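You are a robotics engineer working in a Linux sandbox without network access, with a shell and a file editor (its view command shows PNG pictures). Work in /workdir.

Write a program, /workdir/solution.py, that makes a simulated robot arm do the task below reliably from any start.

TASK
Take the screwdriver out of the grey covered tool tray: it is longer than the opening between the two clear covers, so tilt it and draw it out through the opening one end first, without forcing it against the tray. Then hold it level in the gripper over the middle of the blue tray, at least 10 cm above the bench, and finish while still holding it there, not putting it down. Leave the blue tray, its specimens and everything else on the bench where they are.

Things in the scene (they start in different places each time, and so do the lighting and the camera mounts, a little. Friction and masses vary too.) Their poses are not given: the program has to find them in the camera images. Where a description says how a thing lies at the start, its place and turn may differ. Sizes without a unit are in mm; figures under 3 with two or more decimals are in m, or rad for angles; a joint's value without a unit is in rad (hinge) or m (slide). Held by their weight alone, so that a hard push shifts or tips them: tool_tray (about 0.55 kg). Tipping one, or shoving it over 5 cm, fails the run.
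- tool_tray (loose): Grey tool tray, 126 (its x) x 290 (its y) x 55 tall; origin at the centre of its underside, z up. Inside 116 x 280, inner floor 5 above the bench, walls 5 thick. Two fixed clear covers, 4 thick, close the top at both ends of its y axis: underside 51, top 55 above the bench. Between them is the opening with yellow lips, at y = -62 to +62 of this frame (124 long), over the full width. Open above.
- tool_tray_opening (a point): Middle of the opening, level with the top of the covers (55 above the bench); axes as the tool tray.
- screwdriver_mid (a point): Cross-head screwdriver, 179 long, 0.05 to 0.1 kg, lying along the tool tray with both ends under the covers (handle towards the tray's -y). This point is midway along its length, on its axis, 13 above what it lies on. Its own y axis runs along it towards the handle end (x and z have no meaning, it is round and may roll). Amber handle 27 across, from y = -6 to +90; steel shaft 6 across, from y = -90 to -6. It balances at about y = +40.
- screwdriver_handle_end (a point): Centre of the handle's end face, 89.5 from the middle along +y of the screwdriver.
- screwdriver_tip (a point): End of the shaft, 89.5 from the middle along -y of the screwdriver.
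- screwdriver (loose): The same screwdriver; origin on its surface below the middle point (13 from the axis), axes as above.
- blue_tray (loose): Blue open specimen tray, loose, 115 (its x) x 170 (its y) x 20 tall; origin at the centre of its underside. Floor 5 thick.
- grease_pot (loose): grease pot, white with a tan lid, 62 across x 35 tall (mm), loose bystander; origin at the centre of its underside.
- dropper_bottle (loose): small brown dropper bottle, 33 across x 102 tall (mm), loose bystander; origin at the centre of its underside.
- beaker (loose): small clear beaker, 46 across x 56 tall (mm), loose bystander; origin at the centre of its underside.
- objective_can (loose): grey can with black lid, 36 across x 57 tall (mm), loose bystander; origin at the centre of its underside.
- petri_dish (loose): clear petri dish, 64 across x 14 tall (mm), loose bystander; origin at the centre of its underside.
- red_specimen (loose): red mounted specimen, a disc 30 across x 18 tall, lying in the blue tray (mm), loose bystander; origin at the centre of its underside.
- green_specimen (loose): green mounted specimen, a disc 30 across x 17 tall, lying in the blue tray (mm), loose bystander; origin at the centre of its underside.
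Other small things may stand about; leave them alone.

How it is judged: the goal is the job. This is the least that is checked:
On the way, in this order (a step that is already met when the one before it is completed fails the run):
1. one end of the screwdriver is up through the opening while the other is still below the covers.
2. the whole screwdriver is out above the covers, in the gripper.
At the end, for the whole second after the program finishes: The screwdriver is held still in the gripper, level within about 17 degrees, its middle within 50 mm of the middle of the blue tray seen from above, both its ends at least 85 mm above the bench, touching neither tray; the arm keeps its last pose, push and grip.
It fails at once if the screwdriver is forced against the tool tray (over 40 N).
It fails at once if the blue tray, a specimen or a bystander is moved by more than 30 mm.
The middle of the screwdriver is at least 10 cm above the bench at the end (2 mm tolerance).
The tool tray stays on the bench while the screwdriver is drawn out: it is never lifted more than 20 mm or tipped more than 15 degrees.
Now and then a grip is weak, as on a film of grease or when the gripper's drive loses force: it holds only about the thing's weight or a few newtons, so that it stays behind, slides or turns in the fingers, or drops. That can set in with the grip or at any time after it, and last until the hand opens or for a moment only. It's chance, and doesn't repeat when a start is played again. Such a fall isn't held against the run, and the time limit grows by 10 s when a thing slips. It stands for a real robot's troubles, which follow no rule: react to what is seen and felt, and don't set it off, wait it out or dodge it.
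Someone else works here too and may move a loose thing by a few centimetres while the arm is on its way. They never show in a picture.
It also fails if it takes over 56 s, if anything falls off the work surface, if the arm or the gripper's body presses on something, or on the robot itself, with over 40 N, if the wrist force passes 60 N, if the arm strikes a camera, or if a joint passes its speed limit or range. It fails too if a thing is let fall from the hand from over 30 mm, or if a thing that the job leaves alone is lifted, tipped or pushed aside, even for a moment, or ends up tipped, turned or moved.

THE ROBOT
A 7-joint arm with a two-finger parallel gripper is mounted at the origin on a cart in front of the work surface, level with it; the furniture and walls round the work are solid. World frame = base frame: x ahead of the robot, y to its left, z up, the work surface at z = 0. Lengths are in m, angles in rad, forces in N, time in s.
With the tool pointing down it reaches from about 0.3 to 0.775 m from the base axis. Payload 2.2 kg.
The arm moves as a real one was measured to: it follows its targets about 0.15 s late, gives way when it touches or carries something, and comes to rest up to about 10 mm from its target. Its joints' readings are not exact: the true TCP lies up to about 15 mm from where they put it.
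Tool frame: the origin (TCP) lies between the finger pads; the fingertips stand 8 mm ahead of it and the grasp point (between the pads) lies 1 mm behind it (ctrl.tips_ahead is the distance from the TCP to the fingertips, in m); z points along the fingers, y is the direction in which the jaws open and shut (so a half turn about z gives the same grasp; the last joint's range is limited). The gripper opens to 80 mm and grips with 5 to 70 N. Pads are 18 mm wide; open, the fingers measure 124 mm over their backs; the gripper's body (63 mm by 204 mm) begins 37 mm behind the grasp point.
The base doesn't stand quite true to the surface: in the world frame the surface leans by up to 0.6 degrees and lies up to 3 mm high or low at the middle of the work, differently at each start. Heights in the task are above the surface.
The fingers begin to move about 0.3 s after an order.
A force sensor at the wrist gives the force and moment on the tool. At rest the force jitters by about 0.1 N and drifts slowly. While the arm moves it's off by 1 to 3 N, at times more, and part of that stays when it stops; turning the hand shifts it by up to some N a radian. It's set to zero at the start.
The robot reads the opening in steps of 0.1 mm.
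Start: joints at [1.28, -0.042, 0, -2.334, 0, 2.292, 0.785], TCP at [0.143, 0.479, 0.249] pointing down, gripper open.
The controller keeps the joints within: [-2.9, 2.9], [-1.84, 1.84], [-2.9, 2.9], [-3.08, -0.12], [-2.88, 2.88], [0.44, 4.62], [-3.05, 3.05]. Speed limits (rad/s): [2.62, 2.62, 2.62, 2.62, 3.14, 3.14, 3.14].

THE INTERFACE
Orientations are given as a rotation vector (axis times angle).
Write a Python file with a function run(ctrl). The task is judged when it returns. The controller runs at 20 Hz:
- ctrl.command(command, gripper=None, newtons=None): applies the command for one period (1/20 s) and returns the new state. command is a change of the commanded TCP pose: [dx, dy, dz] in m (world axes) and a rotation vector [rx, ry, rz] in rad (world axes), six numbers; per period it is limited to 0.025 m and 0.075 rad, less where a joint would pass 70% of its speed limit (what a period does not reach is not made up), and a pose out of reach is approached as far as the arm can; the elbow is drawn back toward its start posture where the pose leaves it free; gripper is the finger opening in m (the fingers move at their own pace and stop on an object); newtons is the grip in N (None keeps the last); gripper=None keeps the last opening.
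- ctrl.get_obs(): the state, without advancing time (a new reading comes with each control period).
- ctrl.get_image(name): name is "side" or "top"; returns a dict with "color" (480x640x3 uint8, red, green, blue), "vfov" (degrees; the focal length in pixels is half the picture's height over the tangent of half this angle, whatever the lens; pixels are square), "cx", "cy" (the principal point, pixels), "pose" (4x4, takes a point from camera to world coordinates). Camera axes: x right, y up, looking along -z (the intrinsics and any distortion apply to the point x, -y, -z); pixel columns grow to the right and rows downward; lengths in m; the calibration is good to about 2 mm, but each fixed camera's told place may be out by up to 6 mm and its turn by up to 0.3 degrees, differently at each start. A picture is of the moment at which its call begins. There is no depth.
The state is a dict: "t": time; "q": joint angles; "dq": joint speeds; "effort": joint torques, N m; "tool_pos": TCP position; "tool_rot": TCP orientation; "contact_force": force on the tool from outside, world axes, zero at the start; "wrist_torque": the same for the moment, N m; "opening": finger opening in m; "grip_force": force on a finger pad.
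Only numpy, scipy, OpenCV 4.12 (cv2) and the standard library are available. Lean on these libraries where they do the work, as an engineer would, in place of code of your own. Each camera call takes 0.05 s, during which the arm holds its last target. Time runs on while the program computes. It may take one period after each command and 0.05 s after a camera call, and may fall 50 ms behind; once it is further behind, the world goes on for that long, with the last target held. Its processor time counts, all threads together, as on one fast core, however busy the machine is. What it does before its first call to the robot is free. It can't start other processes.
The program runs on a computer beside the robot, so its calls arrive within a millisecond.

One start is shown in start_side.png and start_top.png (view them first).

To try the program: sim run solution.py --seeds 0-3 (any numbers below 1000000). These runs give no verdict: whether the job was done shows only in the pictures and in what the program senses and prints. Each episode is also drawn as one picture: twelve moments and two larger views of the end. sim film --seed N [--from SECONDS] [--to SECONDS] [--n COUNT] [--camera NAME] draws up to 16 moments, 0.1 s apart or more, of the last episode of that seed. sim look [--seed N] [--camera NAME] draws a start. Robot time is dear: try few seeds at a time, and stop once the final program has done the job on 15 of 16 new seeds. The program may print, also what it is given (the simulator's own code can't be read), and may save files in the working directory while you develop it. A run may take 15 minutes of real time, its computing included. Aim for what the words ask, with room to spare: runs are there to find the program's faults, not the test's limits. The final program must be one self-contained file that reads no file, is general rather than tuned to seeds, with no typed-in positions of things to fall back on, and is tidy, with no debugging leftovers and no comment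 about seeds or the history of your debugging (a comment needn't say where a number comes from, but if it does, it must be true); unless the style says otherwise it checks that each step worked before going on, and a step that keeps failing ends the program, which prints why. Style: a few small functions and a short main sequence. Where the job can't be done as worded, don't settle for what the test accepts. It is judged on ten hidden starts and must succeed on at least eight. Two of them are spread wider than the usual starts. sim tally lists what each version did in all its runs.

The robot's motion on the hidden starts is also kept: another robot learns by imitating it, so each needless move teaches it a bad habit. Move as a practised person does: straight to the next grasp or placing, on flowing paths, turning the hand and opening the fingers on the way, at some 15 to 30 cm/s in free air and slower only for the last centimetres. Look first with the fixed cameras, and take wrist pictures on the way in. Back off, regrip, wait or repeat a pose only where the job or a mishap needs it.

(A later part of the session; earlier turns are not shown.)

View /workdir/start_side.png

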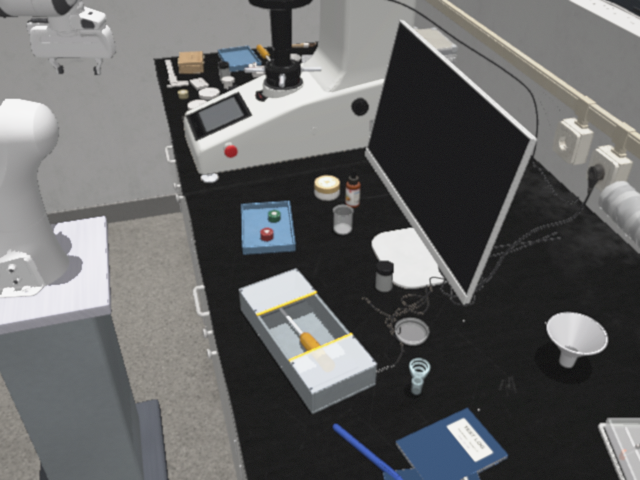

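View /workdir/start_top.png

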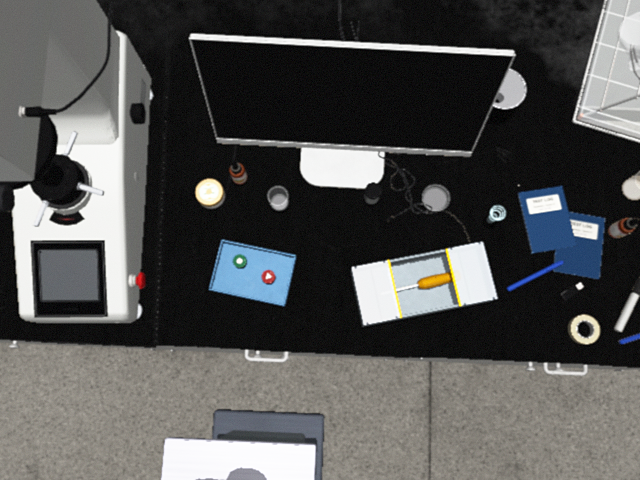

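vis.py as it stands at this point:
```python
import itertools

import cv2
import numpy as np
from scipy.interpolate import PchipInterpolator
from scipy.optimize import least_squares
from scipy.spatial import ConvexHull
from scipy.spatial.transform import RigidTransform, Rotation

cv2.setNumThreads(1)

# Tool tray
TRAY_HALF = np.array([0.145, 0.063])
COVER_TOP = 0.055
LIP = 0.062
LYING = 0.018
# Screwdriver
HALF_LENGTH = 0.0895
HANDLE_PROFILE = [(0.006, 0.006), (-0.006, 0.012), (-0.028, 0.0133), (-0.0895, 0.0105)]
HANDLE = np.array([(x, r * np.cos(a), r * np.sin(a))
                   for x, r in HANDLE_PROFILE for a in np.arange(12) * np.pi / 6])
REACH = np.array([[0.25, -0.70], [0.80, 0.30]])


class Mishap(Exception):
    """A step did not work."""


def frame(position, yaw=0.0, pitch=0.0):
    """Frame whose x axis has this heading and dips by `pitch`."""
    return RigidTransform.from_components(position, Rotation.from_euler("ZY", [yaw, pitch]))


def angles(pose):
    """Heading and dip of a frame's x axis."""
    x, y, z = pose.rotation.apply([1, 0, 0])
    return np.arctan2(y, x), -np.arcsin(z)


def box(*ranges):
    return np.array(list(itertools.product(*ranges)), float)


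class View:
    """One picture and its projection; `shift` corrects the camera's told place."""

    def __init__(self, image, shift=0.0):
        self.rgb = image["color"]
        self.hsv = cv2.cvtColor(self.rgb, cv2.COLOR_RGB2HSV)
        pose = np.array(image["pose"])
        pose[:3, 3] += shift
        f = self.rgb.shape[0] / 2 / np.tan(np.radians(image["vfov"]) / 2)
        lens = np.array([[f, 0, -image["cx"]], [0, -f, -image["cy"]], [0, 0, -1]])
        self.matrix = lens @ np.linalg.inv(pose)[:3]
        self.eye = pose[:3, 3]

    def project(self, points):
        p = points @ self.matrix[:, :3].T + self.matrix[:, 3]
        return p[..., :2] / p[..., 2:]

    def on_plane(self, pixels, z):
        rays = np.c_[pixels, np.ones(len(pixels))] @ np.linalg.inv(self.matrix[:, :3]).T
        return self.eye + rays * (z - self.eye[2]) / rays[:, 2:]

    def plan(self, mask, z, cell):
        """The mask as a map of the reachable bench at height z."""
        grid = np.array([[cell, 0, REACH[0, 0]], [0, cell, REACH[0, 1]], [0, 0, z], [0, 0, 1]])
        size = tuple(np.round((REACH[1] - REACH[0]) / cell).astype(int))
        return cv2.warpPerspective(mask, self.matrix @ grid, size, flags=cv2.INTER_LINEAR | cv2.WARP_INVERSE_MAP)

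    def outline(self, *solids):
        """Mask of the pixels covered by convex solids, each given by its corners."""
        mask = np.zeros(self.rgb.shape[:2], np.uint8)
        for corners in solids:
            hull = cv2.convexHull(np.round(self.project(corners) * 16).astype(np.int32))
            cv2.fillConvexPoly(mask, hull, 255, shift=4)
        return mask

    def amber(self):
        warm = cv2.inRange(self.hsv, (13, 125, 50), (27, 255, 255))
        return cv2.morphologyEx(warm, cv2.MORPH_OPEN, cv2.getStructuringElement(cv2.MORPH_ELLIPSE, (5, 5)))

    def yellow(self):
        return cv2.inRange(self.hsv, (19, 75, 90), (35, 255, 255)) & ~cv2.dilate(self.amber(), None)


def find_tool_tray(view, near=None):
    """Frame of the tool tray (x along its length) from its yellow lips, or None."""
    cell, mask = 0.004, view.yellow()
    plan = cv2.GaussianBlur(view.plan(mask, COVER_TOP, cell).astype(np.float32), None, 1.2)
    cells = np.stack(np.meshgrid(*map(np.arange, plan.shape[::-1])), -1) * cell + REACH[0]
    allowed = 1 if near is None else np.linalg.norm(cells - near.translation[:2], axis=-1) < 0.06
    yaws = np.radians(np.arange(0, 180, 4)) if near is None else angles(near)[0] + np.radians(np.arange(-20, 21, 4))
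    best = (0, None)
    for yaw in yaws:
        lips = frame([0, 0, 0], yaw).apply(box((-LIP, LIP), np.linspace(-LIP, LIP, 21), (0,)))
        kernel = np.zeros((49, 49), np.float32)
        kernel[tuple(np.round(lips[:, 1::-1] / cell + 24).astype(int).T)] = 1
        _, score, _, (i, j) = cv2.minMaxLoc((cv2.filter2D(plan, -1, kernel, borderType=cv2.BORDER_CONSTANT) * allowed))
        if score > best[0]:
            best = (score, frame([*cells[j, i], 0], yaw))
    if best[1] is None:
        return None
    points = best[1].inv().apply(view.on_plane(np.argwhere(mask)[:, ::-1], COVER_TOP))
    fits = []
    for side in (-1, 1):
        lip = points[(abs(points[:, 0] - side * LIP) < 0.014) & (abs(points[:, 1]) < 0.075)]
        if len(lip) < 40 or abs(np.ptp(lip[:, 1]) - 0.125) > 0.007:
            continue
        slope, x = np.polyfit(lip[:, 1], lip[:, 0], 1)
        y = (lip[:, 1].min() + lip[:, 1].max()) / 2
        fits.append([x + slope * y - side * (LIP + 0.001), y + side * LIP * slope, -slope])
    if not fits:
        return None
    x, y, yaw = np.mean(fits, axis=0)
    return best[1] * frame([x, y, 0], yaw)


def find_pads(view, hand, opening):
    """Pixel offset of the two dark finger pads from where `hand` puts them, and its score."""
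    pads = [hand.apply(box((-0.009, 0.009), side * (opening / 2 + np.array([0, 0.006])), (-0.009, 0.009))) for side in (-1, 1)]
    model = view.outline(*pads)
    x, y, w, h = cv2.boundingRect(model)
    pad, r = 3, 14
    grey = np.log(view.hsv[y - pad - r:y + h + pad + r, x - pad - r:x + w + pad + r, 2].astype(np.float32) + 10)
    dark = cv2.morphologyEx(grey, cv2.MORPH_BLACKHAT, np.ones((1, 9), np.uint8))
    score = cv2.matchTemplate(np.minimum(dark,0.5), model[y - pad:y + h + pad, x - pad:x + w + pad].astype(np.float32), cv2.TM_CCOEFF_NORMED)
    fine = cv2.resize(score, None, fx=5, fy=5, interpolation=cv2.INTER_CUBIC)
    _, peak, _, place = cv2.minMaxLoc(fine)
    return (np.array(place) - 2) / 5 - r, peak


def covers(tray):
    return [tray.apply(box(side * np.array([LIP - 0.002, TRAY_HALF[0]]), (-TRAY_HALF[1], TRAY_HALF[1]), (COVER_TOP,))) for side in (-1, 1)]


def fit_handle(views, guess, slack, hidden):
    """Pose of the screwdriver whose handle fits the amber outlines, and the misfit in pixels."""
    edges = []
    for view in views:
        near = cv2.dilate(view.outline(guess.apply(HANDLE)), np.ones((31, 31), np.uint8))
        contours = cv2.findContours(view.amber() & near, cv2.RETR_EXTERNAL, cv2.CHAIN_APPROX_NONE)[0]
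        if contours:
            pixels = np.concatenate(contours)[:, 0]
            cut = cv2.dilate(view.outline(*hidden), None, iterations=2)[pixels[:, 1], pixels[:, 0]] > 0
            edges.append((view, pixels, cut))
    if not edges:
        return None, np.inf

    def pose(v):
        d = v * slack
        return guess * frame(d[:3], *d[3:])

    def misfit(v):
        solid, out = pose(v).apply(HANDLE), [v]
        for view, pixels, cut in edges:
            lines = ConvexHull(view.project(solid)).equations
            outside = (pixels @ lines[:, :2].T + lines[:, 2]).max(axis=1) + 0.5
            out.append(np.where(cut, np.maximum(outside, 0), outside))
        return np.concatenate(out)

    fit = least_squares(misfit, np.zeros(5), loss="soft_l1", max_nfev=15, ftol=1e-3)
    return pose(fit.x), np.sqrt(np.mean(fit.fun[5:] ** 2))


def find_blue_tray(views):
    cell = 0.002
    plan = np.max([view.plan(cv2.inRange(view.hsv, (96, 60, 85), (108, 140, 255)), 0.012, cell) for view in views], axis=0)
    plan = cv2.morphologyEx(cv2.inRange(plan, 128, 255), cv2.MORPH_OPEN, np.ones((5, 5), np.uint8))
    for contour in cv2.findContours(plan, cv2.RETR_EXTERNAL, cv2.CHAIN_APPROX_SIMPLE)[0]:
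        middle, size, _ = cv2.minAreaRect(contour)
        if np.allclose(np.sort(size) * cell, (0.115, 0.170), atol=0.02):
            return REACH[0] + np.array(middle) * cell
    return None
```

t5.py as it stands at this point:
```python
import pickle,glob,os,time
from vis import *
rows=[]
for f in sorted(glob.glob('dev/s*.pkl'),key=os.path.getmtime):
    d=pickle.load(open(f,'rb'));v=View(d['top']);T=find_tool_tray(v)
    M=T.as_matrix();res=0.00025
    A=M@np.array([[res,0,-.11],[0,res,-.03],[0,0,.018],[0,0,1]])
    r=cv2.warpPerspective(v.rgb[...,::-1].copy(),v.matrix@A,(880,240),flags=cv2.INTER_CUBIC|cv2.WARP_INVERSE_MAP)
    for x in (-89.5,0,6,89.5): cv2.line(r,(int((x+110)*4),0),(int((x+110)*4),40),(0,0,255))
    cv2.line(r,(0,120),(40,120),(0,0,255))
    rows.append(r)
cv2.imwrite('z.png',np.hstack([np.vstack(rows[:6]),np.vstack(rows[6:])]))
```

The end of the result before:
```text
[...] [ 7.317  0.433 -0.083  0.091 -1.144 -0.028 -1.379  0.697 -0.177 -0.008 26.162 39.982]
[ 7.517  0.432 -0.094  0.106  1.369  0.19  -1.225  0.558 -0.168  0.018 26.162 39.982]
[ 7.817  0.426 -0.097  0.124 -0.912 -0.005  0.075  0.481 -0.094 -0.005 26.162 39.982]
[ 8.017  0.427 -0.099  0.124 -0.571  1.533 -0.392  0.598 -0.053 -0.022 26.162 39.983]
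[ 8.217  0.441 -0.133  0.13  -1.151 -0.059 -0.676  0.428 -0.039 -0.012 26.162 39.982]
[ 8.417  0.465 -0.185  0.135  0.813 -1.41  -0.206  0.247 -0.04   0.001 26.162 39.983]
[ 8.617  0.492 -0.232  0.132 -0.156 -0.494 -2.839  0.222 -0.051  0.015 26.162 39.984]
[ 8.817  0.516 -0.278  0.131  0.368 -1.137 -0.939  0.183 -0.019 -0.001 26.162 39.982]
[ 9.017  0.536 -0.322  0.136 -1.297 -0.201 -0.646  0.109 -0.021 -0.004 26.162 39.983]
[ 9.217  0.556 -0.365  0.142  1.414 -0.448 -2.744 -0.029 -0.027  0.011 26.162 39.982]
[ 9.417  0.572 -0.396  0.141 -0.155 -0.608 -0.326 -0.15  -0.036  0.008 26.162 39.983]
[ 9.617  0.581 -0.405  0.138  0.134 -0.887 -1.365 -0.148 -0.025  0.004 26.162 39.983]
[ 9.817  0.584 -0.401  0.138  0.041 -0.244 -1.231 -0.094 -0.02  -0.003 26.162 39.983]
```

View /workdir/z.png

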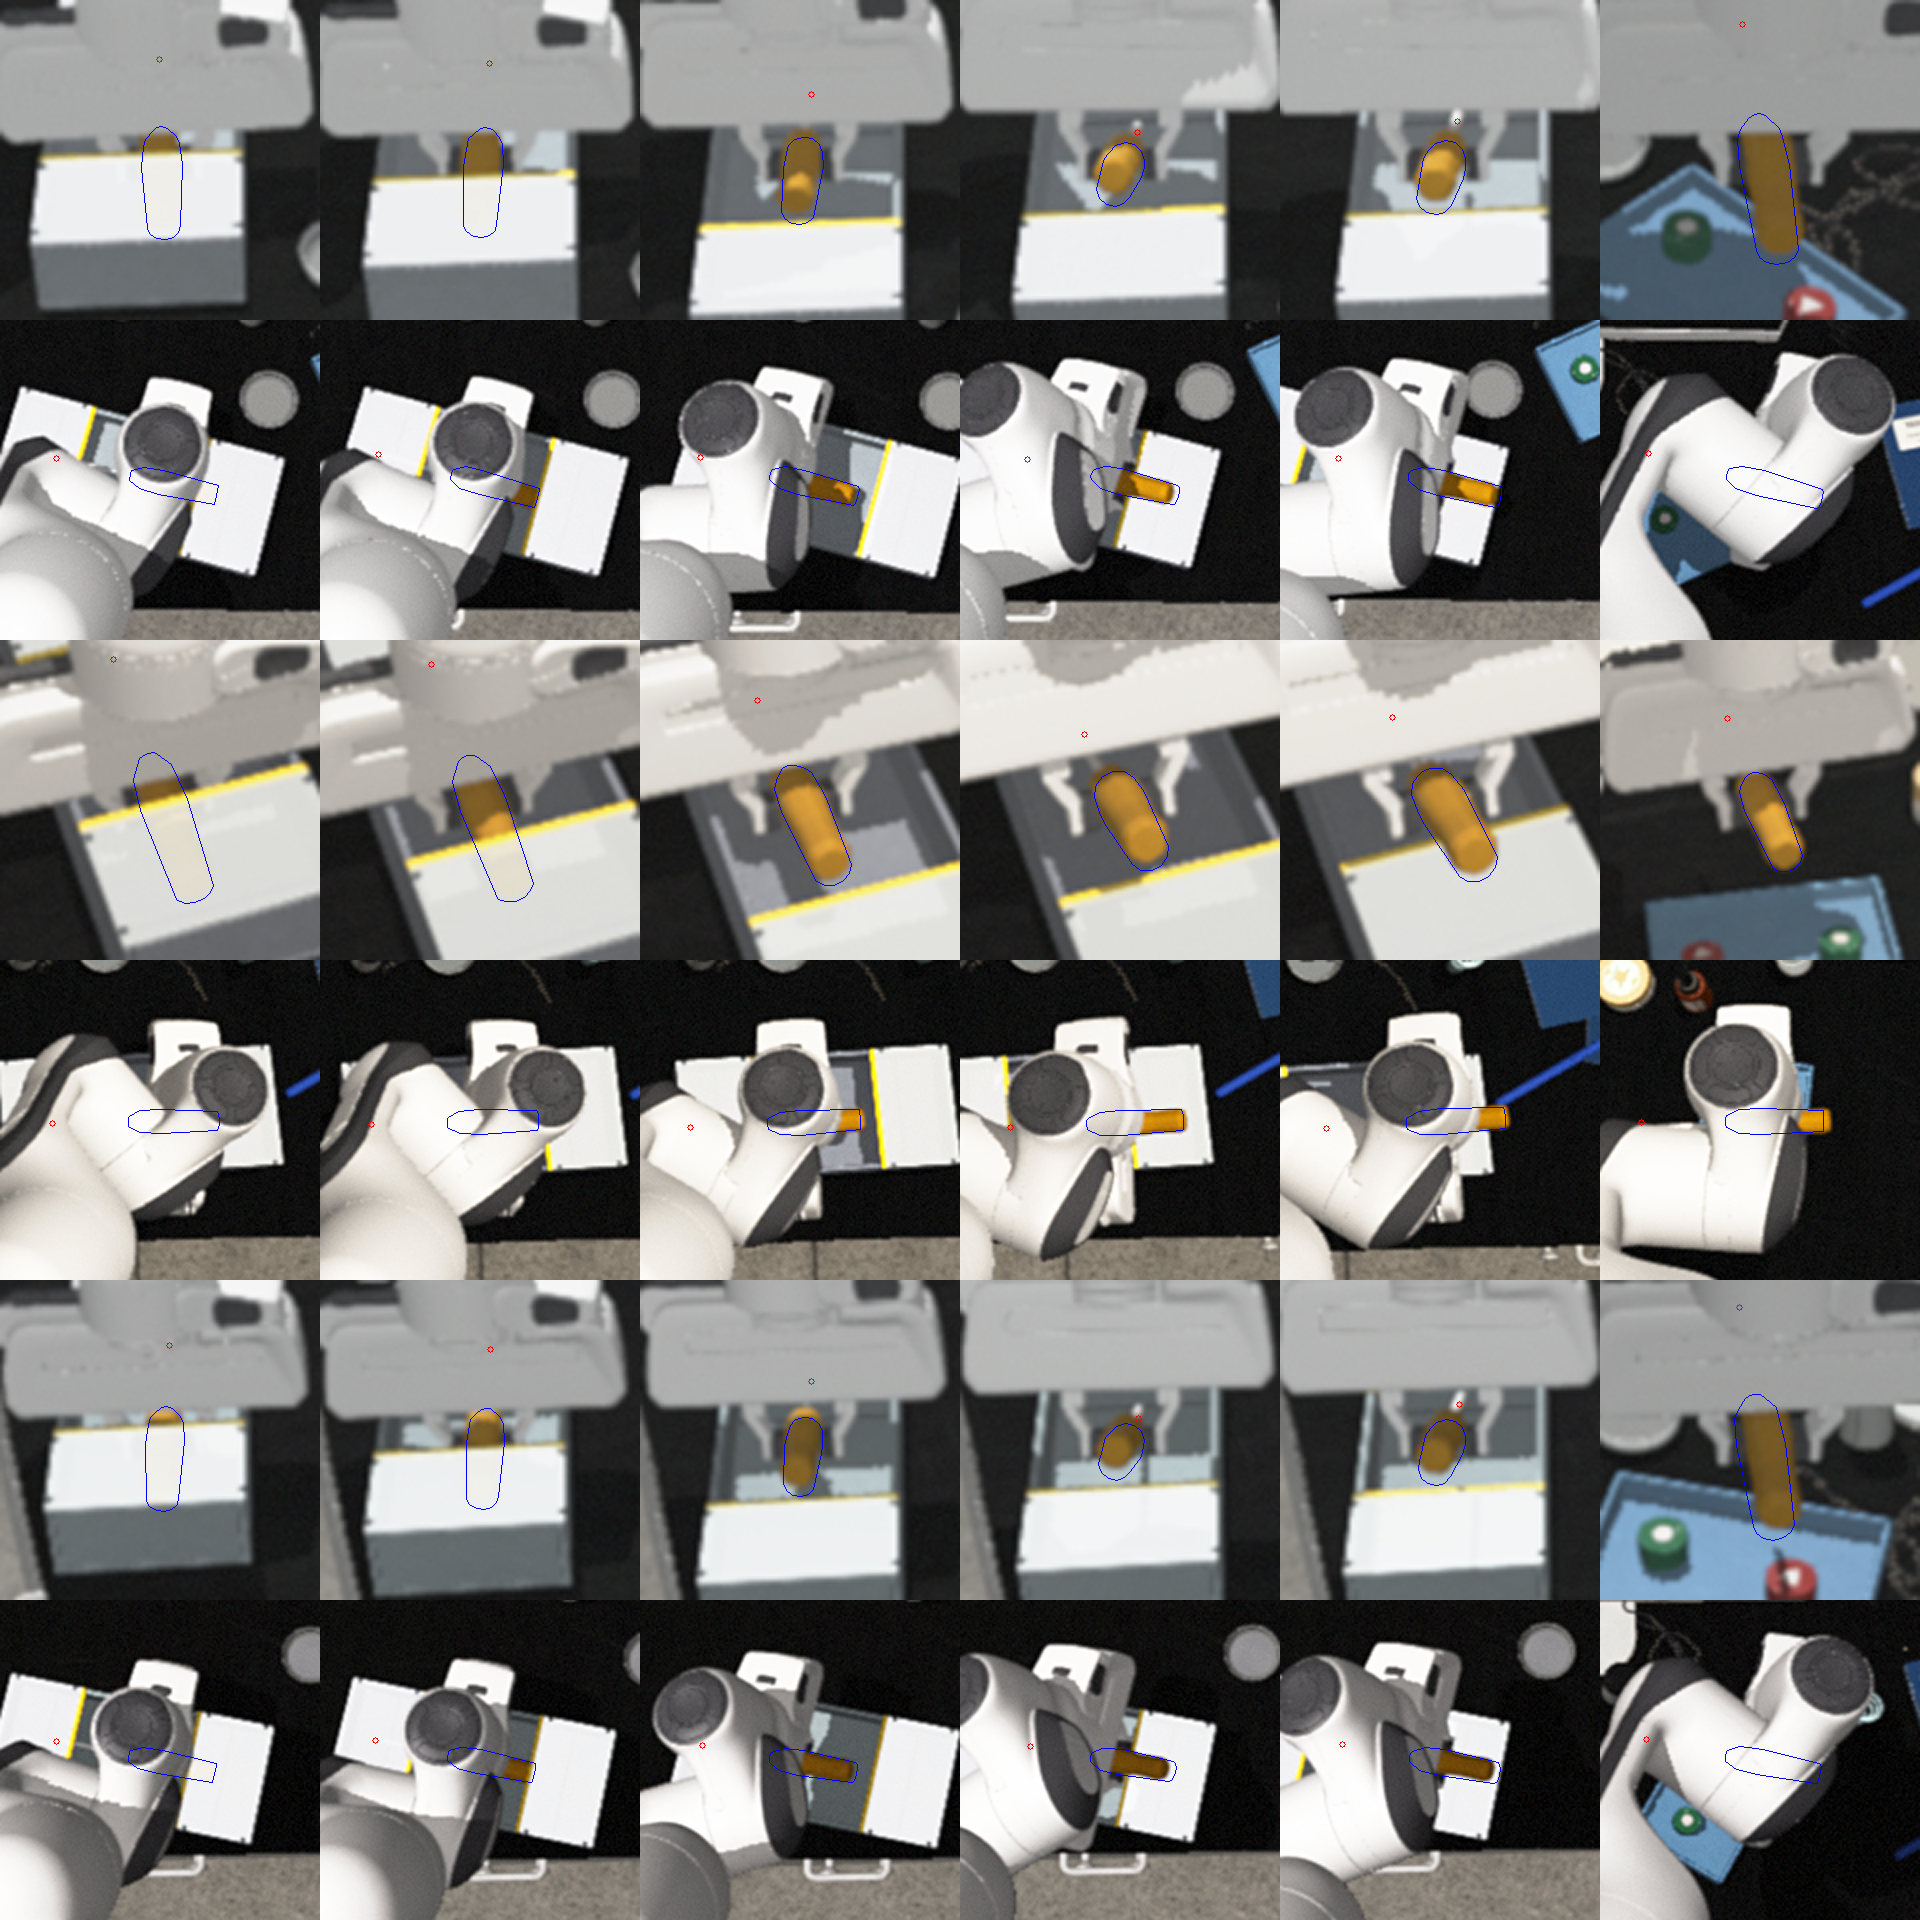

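```bash
cd /workdir; cat > solution.py <<'E'
"""Draw the screwdriver out of the covered tool tray and hold it level over the blue tray.

Frames: the tool tray's x axis runs along its length; the screwdriver's origin is its middle
and its x axis points to the tip. The top camera defines the world: the side camera is tied
to it on the tray's lips, and the hand by the sight of its pads and a touch of the tray floor.
"""
import itertools

import cv2
import numpy as np
from scipy.interpolate import PchipInterpolator
from scipy.optimize import least_squares
from scipy.spatial import ConvexHull
from scipy.spatial.transform import RigidTransform, Rotation

cv2.setNumThreads(1)

TRAY_END, TRAY_SIDE, TRAY_FLOOR, COVER_TOP, LIP = 0.145, 0.063, 0.005, 0.055, 0.062
BLUE_SIZE = (0.115, 0.170)
TIP, RADIUS = 0.0895, 0.013
HANDLE = np.array([(x, r * np.cos(a), r * np.sin(a)) for a in np.arange(12) * np.pi / 6
                   for x, r in ((0.006, 0.006), (-0.006, 0.012), (-0.028, 0.0133), (-TIP, 0.0105))])
REACH = np.array([[0.25, -0.70], [0.80, 0.30]])  # corners of the searched part of the bench

PERIOD, SPEED, ACCELERATION = 0.05, 0.28, 0.6
GRIP_AT, GRIP_FORCE, OPEN = -0.034, 40, 0.05
HOVER, SHOW_HEIGHT = 0.085, 0.135
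ATTEMPTS = 4
TOOL_DOWN = RigidTransform.from_rotation(Rotation.from_euler("x", np.pi))

# The way out: the tip's place along the tray and its height, the tilt in degrees, the speed.
# It slides tip first until the handle clears its lip, tips the handle up, and draws back.
WAY_OUT = [(0.120, 0.026, 0, 0.08), (0.128, 0.022, 6, 0.08), (0.125, 0.019, 14, 0.10),
           (0.100, 0.022, 22, 0.12), (0.050, 0.034, 23, 0.14), (0.030, 0.080, 16, 0.18)]


class Mishap(Exception):
    """A step did not work."""


# Geometry

def frame(position, yaw=0.0, pitch=0.0):
    """Frame whose x axis has the heading `yaw` and dips by `pitch`."""
    return RigidTransform.from_components(position, Rotation.from_euler("ZY", [yaw, pitch]))


def angles(pose):
    """Heading and dip of a frame's x axis."""
    x, y, z = pose.rotation.apply([1, 0, 0])
    return np.arctan2(y, x), -np.arcsin(z)


def moved(pose, shift):
    return RigidTransform.from_translation(shift) * pose


def difference(a, b):
    return np.r_[a.translation - b.translation, (a.rotation * b.rotation.inv()).as_rotvec()]


def displaced(pose, d):
    return RigidTransform.from_components(pose.translation + d[:3], Rotation.from_rotvec(d[3:]) * pose.rotation)


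def gap(a, b):
    """Largest distance between like points of the handle in two poses of the screwdriver."""
    return np.linalg.norm(a.apply(HANDLE) - b.apply(HANDLE), axis=1).max()


def box(pose, *ranges):
    return pose.apply(np.array(list(itertools.product(*ranges)), float))


def tray_solids(tray):
    covers = [box(tray, (s * (LIP - 0.002), s * TRAY_END), (-TRAY_SIDE, TRAY_SIDE), (COVER_TOP,)) for s in (-1, 1)]
    return covers + [box(tray, (-LIP, LIP), (s * TRAY_SIDE,), (0, COVER_TOP)) for s in (-1, 1)]


def hand_solid(hand):
    return box(hand, (-0.03, 0.03), (-0.102, 0.102), (-0.1, -0.038))


def within(tray, point):
    """Whether a point is inside the tool tray."""
    return np.all(abs(tray.inv().apply(point)) < (TRAY_END, TRAY_SIDE, COVER_TOP))


# Vision

class View:
    """One picture and its projection; `shift` corrects the camera's told place."""

    def __init__(self, image, shift=0.0):
        self.hsv = cv2.cvtColor(image["color"], cv2.COLOR_RGB2HSV)
        pose = np.array(image["pose"])
        pose[:3, 3] += shift
        f = self.hsv.shape[0] / 2 / np.tan(np.radians(image["vfov"]) / 2)
        lens = np.array([[f, 0, -image["cx"]], [0, -f, -image["cy"]], [0, 0, -1]])
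        self.matrix = lens @ np.linalg.inv(pose)[:3]
        self.eye = pose[:3, 3]
        self.amber = cv2.morphologyEx(cv2.inRange(self.hsv, (13, 125, 50), (27, 255, 255)), cv2.MORPH_OPEN,
                                      cv2.getStructuringElement(cv2.MORPH_ELLIPSE, (5, 5)))

    def project(self, points):
        p = points @ self.matrix[:, :3].T + self.matrix[:, 3]
        return p[..., :2] / p[..., 2:]

    def on_plane(self, mask, z):
        """The mask's pixels as points at height z."""
        rows, columns = np.nonzero(mask)
        rays = np.c_[columns, rows, np.ones(len(rows))] @ np.linalg.inv(self.matrix[:, :3]).T
        return self.eye + rays * (z - self.eye[2]) / rays[:, 2:]

    def plan(self, mask, z, cell):
        """The mask as a map of the bench at height z."""
        grid = np.array([[cell, 0, REACH[0, 0]], [0, cell, REACH[0, 1]], [0, 0, z], [0, 0, 1]])
        size = tuple(np.round((REACH[1] - REACH[0]) / cell).astype(int))
        return cv2.warpPerspective(mask, self.matrix @ grid, size, flags=cv2.INTER_LINEAR | cv2.WARP_INVERSE_MAP)

    def outline(self, *solids):
        """Mask of the pixels covered by convex solids, each given by its corners."""
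        mask = np.zeros(self.hsv.shape[:2], np.uint8)
        for corners in solids:
            hull = cv2.convexHull(np.round(self.project(corners) * 16).astype(np.int32))
            cv2.fillConvexPoly(mask, hull, 255, shift=4)
        return mask


def match_lips(view, yellow, near):
    """Rough frame of the tool tray: the best match of two parallel lips on the map."""
    cell = 0.004
    plan = cv2.GaussianBlur(view.plan(yellow, COVER_TOP, cell).astype(np.float32), None, 1.2)
    cells = np.dstack(np.meshgrid(*map(np.arange, plan.shape[::-1]))) * cell + REACH[0]
    allowed, yaws = 1, np.radians(np.arange(0, 180, 5))
    if near is not None:
        allowed = np.linalg.norm(cells - near.translation[:2], axis=-1) < 0.07
        yaws = angles(near)[0] + np.radians(np.arange(-20, 21, 5))
    matches = []
    for yaw in yaws:
        lips = box(frame([0, 0, 0], yaw), (-LIP, LIP), np.linspace(-LIP, LIP, 21), (0,))
        kernel = np.zeros((49, 49), np.float32)
        kernel[tuple(np.round(lips[:, 1::-1] / cell + 24).astype(int).T)] = 1
        _, score, _, (i, j) = cv2.minMaxLoc(cv2.filter2D(plan, -1, kernel, borderType=cv2.BORDER_CONSTANT) * allowed)
        matches.append((score, *cells[j, i], yaw))
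    _, x, y, yaw = max(matches)
    return frame([x, y, 0], yaw)


def find_tool_tray(view, near=None):
    """Frame of the tool tray, from those of its yellow lips that show from end to end."""
    yellow = cv2.inRange(view.hsv, (19, 75, 70), (35, 255, 255)) & ~cv2.dilate(view.amber, None)
    rough = match_lips(view, yellow, near)
    points = rough.inv().apply(view.on_plane(yellow, COVER_TOP))
    fits = []
    for side in (-1, 1):
        x, y, _ = points[(abs(points[:, 0] - side * LIP) < 0.014) & (abs(points[:, 1]) < 0.075)].T
        if len(y) > 40 and abs(np.ptp(y) - 2 * TRAY_SIDE) < 0.008:
            slope, at = np.polyfit(y, x, 1)
            middle = (y.min() + y.max()) / 2
            fits.append([at + slope * middle - side * (LIP + 0.001), middle + side * LIP * slope, -slope])
    if not fits:
        raise Mishap("the tool tray's lips are not in sight")
    x, y, yaw = np.mean(fits, axis=0)
    return rough * frame([x, y, 0], yaw)


def find_blue_tray(*views):
    """Middle of the blue tray in the first view that shows all of its outline, or None."""
    cell = 0.002
    for view in views:
        plan = view.plan(cv2.inRange(view.hsv, (96, 60, 60), (107, 128, 255)), 0.011, cell)
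        plan = cv2.morphologyEx(cv2.inRange(plan, 128, 255), cv2.MORPH_OPEN, np.ones((5, 5), np.uint8))
        for contour in cv2.findContours(plan, cv2.RETR_EXTERNAL, cv2.CHAIN_APPROX_SIMPLE)[0]:
            middle, size, _ = cv2.minAreaRect(contour)
            excess = np.sort(size) * cell - BLUE_SIZE
            if excess.min() > -0.012 and excess.max() < 0.04 and cv2.contourArea(contour) > 0.6 * np.prod(size):
                return REACH[0] + np.array(middle) * cell
    return None


def fit_handle(views, guess, slack, hidden):
    """Screwdriver pose that fits the amber outlines, and the misfit in pixels.

    `slack` is how far x, y, z, yaw and pitch may be from the guess, in its own frame.
    Where an outline borders on a `hidden` solid, the handle may go on behind it.
    """
    edges = []
    for view in views:
        near = cv2.dilate(view.outline(guess.apply(HANDLE)), np.ones((41, 41), np.uint8))
        contours = cv2.findContours(view.amber & near, cv2.RETR_EXTERNAL, cv2.CHAIN_APPROX_NONE)[0]
        if contours:
            pixels = max(contours, key=cv2.contourArea)[:, 0]
            cut = cv2.dilate(view.outline(*hidden), None, iterations=2)[pixels[:, 1], pixels[:, 0]] > 0
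            edges.append((view, pixels, cut))
    if not edges:
        return guess, np.inf

    def pose(v):
        return guess * frame((v * slack)[:3], *(v * slack)[3:])

    def misfit(v):
        solid, parts = pose(v).apply(HANDLE), [v]
        for view, pixels, cut in edges:
            lines = ConvexHull(view.project(solid)).equations
            outside = (pixels @ lines[:, :2].T + lines[:, 2]).max(axis=1) + 0.5
            parts.append(np.where(cut, np.maximum(outside, 0), outside))
        return np.concatenate(parts)

    fit = least_squares(misfit, np.zeros(5), loss="soft_l1", max_nfev=20, ftol=1e-3)
    return pose(fit.x), np.sqrt(np.mean(fit.fun[5:] ** 2))


def find_screwdriver(top, side, tray):
    """Pose of the screwdriver wherever it lies or leans."""
    count, labels, stats, _ = cv2.connectedComponentsWithStats(
        top.amber & top.outline(box(frame([0, 0, 0]), *REACH.T, (0,))))
    if count < 2 or stats[1:, cv2.CC_STAT_AREA].max() < 100:
        raise Mishap("the screwdriver is not in sight")
    blob = labels == 1 + stats[1:, cv2.CC_STAT_AREA].argmax()
    hidden, fits = tray_solids(tray), []
    for z, sense in itertools.product((RADIUS, COVER_TOP + RADIUS), (-1, 1)):
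        points = top.on_plane(blob, z)
        axis = sense * cv2.PCACompute(points, None)[1][0]
        guess = frame(points.mean(axis=0) + 0.035 * axis, np.arctan2(axis[1], axis[0]))
        fits.append(fit_handle([top, side], guess, (0.03, 0.02, 0.03, 0.2, 0.15), hidden))
    tool, misfit = min(fits, key=lambda fit: fit[1])
    if misfit > 2:
        raise Mishap("the screwdriver's pose is unclear")
    if tool.apply([GRIP_AT, 0, 0])[2] < 0.026:
        floor = TRAY_FLOOR if within(tray, tool.translation) else 0
        flat = frame([*tool.translation[:2], floor + RADIUS], angles(tool)[0])
        tool, _ = fit_handle([top], flat, (0.02, 0.02, 0, 0.1, 0), hidden)
    return tool


def find_pads(view, hand, opening):
    """Shift, square to the line of sight, from `hand` to where its dark pads are seen, or None."""
    model = view.outline(*[box(hand, (-0.009, 0.009), (s * opening / 2, s * (opening / 2 + 0.006)), (-0.009, 0.009))
                           for s in (-1, 1)])
    x, y, w, h = np.add(cv2.boundingRect(model), (-3, -3, 6, 6))
    r = 14
    if min(x, y) < r or x + w + r > model.shape[1] or y + h + r > model.shape[0]:
        return None
    grey = np.log(view.hsv[y - r:y + h + r, x - r:x + w + r, 2].astype(np.float32) + 10)
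    dark = np.minimum(cv2.morphologyEx(grey, cv2.MORPH_BLACKHAT, np.ones((1, 9), np.uint8)), 0.5)
    scores = cv2.matchTemplate(dark, model[y:y + h, x:x + w].astype(np.float32), cv2.TM_CCOEFF_NORMED)
    _, score, _, place = cv2.minMaxLoc(cv2.resize(scores, None, fx=5, fy=5, interpolation=cv2.INTER_CUBIC))
    if score < 0.55:
        return None
    per_mm = view.project(hand.translation + 0.001 * np.eye(3)) - view.project(hand.translation)
    return 0.001 * np.linalg.pinv(per_mm.T) @ ((np.array(place) - 2) / 5 - r)


class Scene:
    """The cameras and the last known places of the two trays and the screwdriver."""

    def __init__(self, ctrl):
        self.ctrl = ctrl
        self.shift = self.tray = self.tool = self.blue = None

    def top(self):
        return View(self.ctrl.get_image("top"))

    def side(self):
        return View(self.ctrl.get_image("side"), self.shift)

    def survey(self):
        """Find everything, with the arm out of the way."""
        top, image = self.top(), self.ctrl.get_image("side")
        self.tray = find_tool_tray(top)
        self.shift = self.tray.translation - find_tool_tray(View(image), self.tray).translation
        side = View(image, self.shift)
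        self.update_blue(top, side)
        if self.blue is None:
            raise Mishap("the blue tray is not in sight")
        self.tool = find_screwdriver(top, side, self.tray)
        if self.tool.rotation.apply([1, 0, 0]) @ self.tray.rotation.apply([1, 0, 0]) < 0:
            self.tray = self.tray * frame([0, 0, 0], np.pi)

    def update_blue(self, *views):
        blue = find_blue_tray(*views)
        if blue is not None and (self.blue is None or np.linalg.norm(blue - self.blue) > 0.012):
            self.blue = blue

    def update_tool(self, side, hand):
        """Follow the tool tray and the screwdriver in it if they have been moved."""
        tray = find_tool_tray(side, self.tray)
        change = difference(tray, self.tray)
        if np.linalg.norm(change[:2]) > 0.005 or abs(change[5]) > 0.06:
            self.tray, self.tool = tray, tray * self.tray.inv() * self.tool
        seen, misfit = fit_handle([side], self.tool, (0.02, 0.02, 0, 0.01, 0), tray_solids(tray) + [hand_solid(hand)])
        if misfit < 1.5 and gap(seen, self.tool) > 0.008:
            self.tool = seen


# Motion

class Arm:
    """Follows smooth paths, trimming out the steady lag between target and reading."""

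    def __init__(self, ctrl):
        self.ctrl = ctrl
        self.state = ctrl.get_obs()
        self.offset = np.zeros(3)  # from the joints' reading to the true place of the hand
        self.trim = np.zeros(6)
        self.home = self.sent = self.reading()
        self.targets = [self.sent] * 4  # the oldest is the one the arm should be at by now

    def reading(self):
        return RigidTransform.from_components(self.state["tool_pos"], Rotation.from_rotvec(self.state["tool_rot"]))

    def pose(self):
        self.state = self.ctrl.get_obs()
        return moved(self.reading(), self.offset)

    def target(self):
        return moved(self.targets[-1], self.offset)

    def step(self, pose, opening=None):
        self.targets = self.targets[1:] + [moved(pose, -self.offset)]
        limit = np.repeat([0.015, 0.05], 3)
        self.trim = np.clip(self.trim + 0.1 * difference(self.targets[0], self.reading()), -limit, limit)
        wanted = displaced(self.targets[-1], self.trim)
        self.state = self.ctrl.command(difference(wanted, self.sent), opening, GRIP_FORCE)
        self.sent = wanted

    def stay(self, seconds, opening=None):
        for _ in range(round(seconds / PERIOD)):
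            self.step(self.target(), opening)

    def halt(self):
        self.targets = [self.reading()] * 4

    def follow(self, poses, speeds, opening=None):
        """Move through the poses, yielding after each period how many of them have been passed."""
        start, weight = self.target(), np.repeat([1, 0.15], 3)
        knots = np.array([difference(p, start) for p in [start, *poses]]) * weight
        chord = np.r_[0, np.cumsum(np.linalg.norm(np.diff(knots, axis=0), axis=1) + 1e-5)]
        curve = PchipInterpolator(chord, knots)
        u = np.linspace(0, chord[-1], 300)
        s = np.r_[0, np.cumsum(np.linalg.norm(np.diff(curve(u), axis=0), axis=1) + 1e-9)]
        limit = np.broadcast_to(speeds, len(poses))[np.searchsorted(chord[1:-1], u)] ** 2
        limit = np.minimum(limit, 1.5 * ACCELERATION / (np.linalg.norm(curve(u, 2), axis=1) + 1e-6))
        limit[[0, -1]] = 0
        v = np.sqrt((limit + 2 * ACCELERATION * abs(s[:, None] - s)).min(axis=1))
        t = np.r_[0, np.cumsum(2 * np.diff(s) / (v[1:] + v[:-1]))]
        for here in np.interp(np.arange(PERIOD, t[-1] + PERIOD, PERIOD), t, u):
            self.step(displaced(start, curve(here) / weight), opening)
            yield np.interp(here, chord, np.arange(len(chord)))

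    def move(self, poses, speeds, opening=None, newtons=15):
        """Move through the poses, but stop and return True if the force changes by `newtons`."""
        rest = self.state["contact_force"]
        for _ in self.follow(poses, speeds, opening):
            if np.linalg.norm(self.state["contact_force"] - rest) > newtons:
                self.halt()
                return True
        return False

    def carry(self, poses, speeds):
        """Like `follow`, but raise if the screwdriver leaves the pads or meets resistance."""
        rest = self.state["contact_force"]
        for passed in self.follow(poses, speeds):
            self.check_grip()
            if np.linalg.norm(self.state["contact_force"] - rest) > 12:
                raise Mishap("the screwdriver is caught")
            yield passed

    def check_grip(self):
        if not 0.020 < self.state["opening"] < 0.031:
            raise Mishap("the handle is not between the pads")


def arc(start, goal):
    """Path that sets off level, bows clear of the robot's base and comes down on the goal."""
    d = difference(goal, start)
    along = 1 - np.linspace(1, 0, 9)[1:] ** 2
    path = [displaced(start, d * [h, h, f ** 2, h, h, h]) for h, f in zip(along, np.linspace(0, 1, 9)[1:])]
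    radii = [np.hypot(*p.translation[:2]) for p in [start, *path]]
    bow = min(0.42, radii[0], radii[-1]) - min(radii)
    outward = (start.translation + goal.translation) * [1, 1, 0]
    outward /= np.linalg.norm(outward)
    return [moved(p, outward * bow * 4 * h * (1 - h)) for p, h in zip(path, along)]


# The steps of the job

def grasp_pose(arm, tool):
    """Of the two like grasps of the handle, the one nearer the wrist's starting turn."""
    grasps = [tool * frame([GRIP_AT, 0, 0], turn) * TOOL_DOWN for turn in (0, np.pi)]
    return min(grasps, key=lambda g: np.linalg.norm(difference(g, arm.home)[3:]))


def approach(arm, scene):
    """Bring the open hand over the handle; returns the side camera's line of sight to it."""
    for _ in range(3):
        aim = scene.tool
        if arm.move(arc(arm.target(), moved(grasp_pose(arm, aim), [0, 0, HOVER])), SPEED, OPEN):
            raise Mishap("the hand met something on its way")
        hand, side = arm.pose(), scene.side()
        seen = find_pads(side, hand, arm.state["opening"])
        if seen is not None:
            arm.offset += seen
        if within(scene.tray, aim.apply([GRIP_AT, 0, 0])):
            scene.update_tool(side, arm.pose())
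        if gap(scene.tool, aim) < 0.015:
            return hand.translation - side.eye
    raise Mishap("the screwdriver does not stay in its place")


def pick(arm, scene):
    """Grip the handle; returns the hand's pose in the screwdriver's frame."""
    sight = approach(arm, scene)
    grasp = grasp_pose(arm, scene.tool)
    on_floor = grasp.translation[2] < TRAY_FLOOR + RADIUS + 0.001
    path = [moved(grasp, [0, 0, z]) for z in (0.05, 0.008, -0.025 if on_floor else -0.002)]
    touched = arm.move(path, [0.16, 0.12, 0.035], newtons=5)
    error = grasp.translation[2] - RADIUS + arm.ctrl.tips_ahead - arm.pose().translation[2]
    if error < -0.02 or on_floor and not touched:
        raise Mishap("the fingers did not get down beside the handle")
    if on_floor:
        arm.offset += sight * error / sight[2]
        arm.move([moved(grasp, [0, 0, -0.001])], 0.05, 0.0)
    for _ in range(20):
        arm.stay(PERIOD, 0.0)
        if arm.state["grip_force"] > 0.7 * GRIP_FORCE:
            break
    arm.check_grip()
    return moved(scene.tool.inv() * grasp, [(scene.tool.inv() * arm.pose()).translation[0] - GRIP_AT, 0, 0])


def look_in_hand(arm, scene, hold):
    """The screwdriver's pose as expected from the hold and as seen, and the picture."""
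    hand, side = arm.pose(), scene.side()
    shift = find_pads(side, hand, arm.state["opening"])
    if shift is not None and np.linalg.norm(shift) < 0.012:
        hand = moved(hand, shift)
    expected = hand * hold.inv()
    seen, misfit = fit_handle([side], expected, (0.002, 0.003, 0.001, 0.03, 0.3),
                              tray_solids(scene.tray)[:2] + [hand_solid(hand)])
    if misfit > 2.5:
        raise Mishap("the screwdriver is not seen in the hand")
    return expected, seen, side


def way_out(tray, hold):
    return [tray * frame([x, 0, z], 0, np.radians(tilt)) * frame([-TIP, 0, 0]) * hold for x, z, tilt, _ in WAY_OUT]


def draw_out(arm, scene, hold):
    """Bring the screwdriver up clear of the tool tray from wherever it was gripped."""
    path, speeds = way_out(scene.tray, hold), [row[3] for row in WAY_OUT]
    if not within(scene.tray, scene.tool.apply([TIP, 0, 0])):
        path, speeds = [moved(arm.target(), [0, 0, 0.12 - arm.target().translation[2]])], 0.15
    elif not within(scene.tray, scene.tool.apply([-TIP, 0, 0])):
        path, speeds = [moved(arm.target(), [0, 0, 0.008]), *path[-2:]], [0.05, *speeds[-2:]]
    else:
        path, speeds = [moved(arm.target(), [0, 0, 0.006]), *path], [0.05, *speeds]
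    checked = len(path) <= len(WAY_OUT)
    for passed in arm.carry(path, speeds):
        if passed > 4.1 and not checked:
            checked = True
            expected, seen, _ = look_in_hand(arm, scene, hold)
            if gap(seen, expected) > 0.009:
                raise Mishap("the handle has not come up with the hand")


def present(arm, scene, hold):
    """Hold the screwdriver level over the blue tray until a picture confirms it."""
    scene.update_blue(scene.side())
    yaw = angles(arm.target() * hold.inv())[0]
    for _ in range(4):
        goal = frame([*scene.blue, SHOW_HEIGHT], yaw) * hold
        start = arm.target()
        rise = moved(displaced(start, 0.25 * difference(goal, start) * [1, 1, 3, 2, 2, 2]), [0, 0, 0])
        for _ in arm.carry([rise, goal], SPEED):
            pass
        arm.stay(0.3)
        _, seen, side = look_in_hand(arm, scene, hold)
        scene.update_blue(side)
        arm.stay(PERIOD)
        arm.check_grip()
        tilt = angles(seen)[1]
        if abs(tilt) > 0.14:
            hold = hold * RigidTransform.from_rotation((arm.pose() * hold.inv()).rotation.inv() * seen.rotation).inv()
            raise Mishap("the screwdriver has turned in the fingers")
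        if np.linalg.norm(seen.translation[:2] - scene.blue) < 0.025:
            return
    raise Mishap("the screwdriver does not settle over the blue tray")


def let_go(arm, scene, hold):
    """After a mishap: lay down whatever is still held, and clear the cameras' view."""
    arm.halt()
    arm.stay(0.3)
    if hold is not None and arm.state["opening"] > 0.003:
        tool = arm.pose() * hold.inv()
        if within(scene.tray, tool.apply([TIP, 0, 0])):
            back = [p for p in way_out(scene.tray, hold)[:-1] if p.translation[2] < arm.pose().translation[2]]
            arm.move([*back[::-1], moved(way_out(scene.tray, hold)[0], [0, 0, -0.008])], 0.08, newtons=6)
        else:
            rest = scene.tray * frame([-0.06, 0, COVER_TOP + RADIUS]) * hold
            arm.move([moved(arm.target(), [0, 0, 0.02]), moved(rest, [0, 0, 0.08])], 0.2)
            arm.move([moved(rest, [0, 0, z]) for z in (0.015, -0.005)], [0.08, 0.03], newtons=5)
    arm.stay(0.55, OPEN)
    here = arm.target()
    bearing = np.arctan2(*here.translation[1::-1]) + 0.65
    lookout = RigidTransform.from_components([0.38 * np.cos(bearing), 0.38 * np.sin(bearing), 0.25], arm.home.rotation)
    up = [moved(here, [0, 0, z - here.translation[2]]) for z in (0.12, 0.18) if z > here.translation[2]]
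    arm.move([*up, lookout], SPEED)


def run(ctrl):
    arm, scene = Arm(ctrl), Scene(ctrl)
    for attempt in range(1, ATTEMPTS + 1):
        hold = None
        try:
            scene.survey()
            hold = pick(arm, scene)
            draw_out(arm, scene, hold)
            present(arm, scene, hold)
            print("Done: the screwdriver is held level over the blue tray.")
            return
        except Mishap as mishap:
            print(f"Attempt {attempt} at {arm.state['t']:.1f} s: {mishap}.")
            if scene.tool is not None:
                let_go(arm, scene, hold)
    print("Giving up.")
E
cat > t7.py <<'E'
import pickle,glob,os,time
import solution as S
from solution import *
np.set_printoptions(precision=1,suppress=True,linewidth=200)
def s(T): return None if T is None else np.r_[T.translation*1e3,np.degrees(angles(T))]
of=S.fit_handle
def fh(*a):
    r=of(*a); L.append((s(r[0]),round(r[1],2))); return r
S.fit_handle=fh
class C:
    def __init__(s,d): s.d=d
    def get_image(s,n): return s.d[n]
for f in sorted(glob.glob('dev/s*.pkl'),key=os.path.getmtime):
    d=pickle.load(open(f,'rb'));t=time.time();L=[]
    sc=Scene(C(d)); sc.survey()
    b=find_blue_tray(sc.side())
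    print(f[4:7],'%.2f'%(time.time()-t),s(sc.tray.inv()*sc.tool),sc.blue*1e3,None if b is None else (b-sc.blue)*1e3,[(round(float(l[0][2])),round(float(l[0][4])),float(l[1])) for l in L])
for f in sorted(glob.glob('dev/r_0745*.pk')):
    log,pics,snaps=pickle.load(open(f,'rb'))
    sc=Scene(C({'top':pics[0][2],'side':pics[1][2]}));sc.survey()
    hold=moved(RigidTransform.from_matrix(snaps[1][3]['hold']),[0,0,-.006])
    for name,i,off,k in snaps[2:]:
        n,o,im=pics[i]; v=View(im,sc.shift)
        H=RigidTransform.from_components(o['tool_pos']+off,Rotation.from_rotvec(o['tool_rot']))
        sh=find_pads(v,H,o['opening'])
        if sh is not None: H=moved(H,sh)
        E=H*hold.inv()
        seen,m=of([v],E,(0.002, 0.003, 0.001, 0.03, 0.3),tray_solids(sc.tray)[:2]+[hand_solid(H)])
        b=find_blue_tray(v)
        print(name,None if sh is None else sh*1e3,s(E.inv()*seen),round(m,2),round(gap(seen,E)*1e3,1),None if b is None else (b-sc.blue)*1e3)
E
python3 t7.py
```

```text
s0_ 0.34 [ 3.7 -4.7 18.   2.7 -0. ] [ 600.7 -399.8] [-0.7  0.9] [(17, -1, 0.47), (18, -4, 0.39), (21, -4, 0.47), (19, -4, 0.39), (18, 0, 0.44)]
s1_ 0.38 [-3.7  4.1 18.   0.  -0. ] [515.4 -78.1] [-0.8  0.6] [(17, 0, 0.47), (20, -18, 0.43), (20, -3, 0.47), (20, -9, 0.45), (18, 0, 0.5)]
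s2_ 0.36 [-5.7 -2.3 18.  -1.3 -0. ] [510.1  -2.1] [-0.  -1.1] [(16, 0, 0.44), (18, 3, 0.3), (44, -20, 0.43), (85, 1, 1.38), (18, 0, 0.31)]
s3_ 0.37 [84.9  2.7 18.   0.6 -0. ] [ 577.8 -365.3] [-1.8  0.4] [(15, 0, 0.38), (19, -2, 0.4), (27, -8, 0.38), (19, -3, 0.4), (18, 0, 0.39)]
s4_ 0.35 [ 5.5  0.1 18.  -0.7 -0. ] [ 584.5 -402.6] [3.2 0.9] [(13, 0, 0.5), (18, -5, 0.4), (20, -4, 0.5), (18, -6, 0.4), (18, 0, 0.43)]
s5_ 0.34 [ 1.6 -5.8 18.   0.4 -0. ] [629.8  29.7] [-2.2  9.2] [(11, 4, 0.47), (20, 0, 0.46), (30, -10, 0.47), (75, 3, 1.33), (18, 0, 0.52)]
s6_ 0.25 [-8.4  4.4 18.  -3.4 -0. ] [ 531.5 -371.7] [-4.5  0.8] [(15, -1, 0.4), (-20, -2, 0.32), (56, -3, 0.4), (-3, -2, 0.34), (18, 0, 0.39)]
s7_ 0.26 [90.6 -2.  18.  -0.8 -0. ] [502.4 -82.3] [0.5 5.9] [(17, 0, 0.42), (19, -3, 0.43), (19, -2, 0.42), (83, 2, 1.45), (18, 0, 0.47)]
s8_ 0.24 [-4.8 -0.3 18.  -2.7 -0. ] [ 532.3 -348.1] [-2.1  4.7] [(17, -1, 0.37), (19, -4, 0.3), (65, 1, 1.17), (64, -4, 1.2), (18, 0, 0.34)]
s9_ 0.26 [-2.6  1.5 18.  -2.5 -0. ] [459.1  47.4] [-3.3  1.6] [(17, -1, 0.48), (19, -6, 0.36), (21, -4, 0.48), (19, -7, 0.36), (18, 0, 0.39)]
s10 0.24 [-2.6 -1.4 18.   1.  -0. ] [ 511.1 -441.2] [2.5 1.3] [(14, 0, 0.38), (18, -2, 0.31), (58, 1, 0.94), (60, -7, 0.98), (18, 0, 0.31)]
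s11 0.24 [ 4.  -4.9 18.   0.8 -0. ] [ 534. -463.] [ 0. -5.] [(14, 0, 0.4), (18, -5, 0.32), (20, -4, 0.4), (60, -6, 1.18), (18, 0, 0.37)]
way4 [-1.2 -0.8 -1.3] [0.5 0.2 0.2 0.6 3.3] 0.32 5.6 [-0.6  1. ]
way6 [-0.5  0.9  1. ] [-0.7 -0.8 -3.2 -0.2  3.2] 0.54 3.7 [-0.6  1. ]
way7 [-0.2  0.5  0.7] [-0.9 -0.2 -1.9  0.3  3.5] 0.5 4.0 [-0.6  0.9]
end [ 2.9 -0.7  0.6] [ 0.1  0.4  0.  -0.3  1.2] 0.47 2.1 [-1.   0.6]
way4 [-1.2 -0.2 -0.4] [-0.3  0.4 -0.1  0.5  0.2] 0.31 0.6 None
way6 [-0.8  1.   0.7] [-2.3  1.1 -3.1  1.6  0.7] 0.47 4.3 None
way7 [-0.4  0.9  0.7] [-3.6  1.  -2.   3.  -3.6] 0.36 9.5 None
end [-2.   4.4  6.2] [ -1.7   1.2  -0.4   3.1 -10.5] 0.85 17.4 [-0.  -1.3]
way4 [-1.1 -0.6 -1. ] [ 1.5 -0.1  0.8  0.3  2.1] 0.41 4.6 [-1.8  0.4]
way6 [-1.4 -0.2 -0.6] [-0.3 -0.8 -1.  -0.1  3.4] 0.65 4.4 [-1.8  0.4]
way7 [-0.5 -0.2 -0.3] [-0.5 -0.3 -1.   0.6  3.3] 0.65 4.5 [-1.8  0.4]
end [4.1 0.5 2.1] [ 0.2  0.7  0.  -0.4  0. ] 0.41 1.3 [-1.8  0.4]
```

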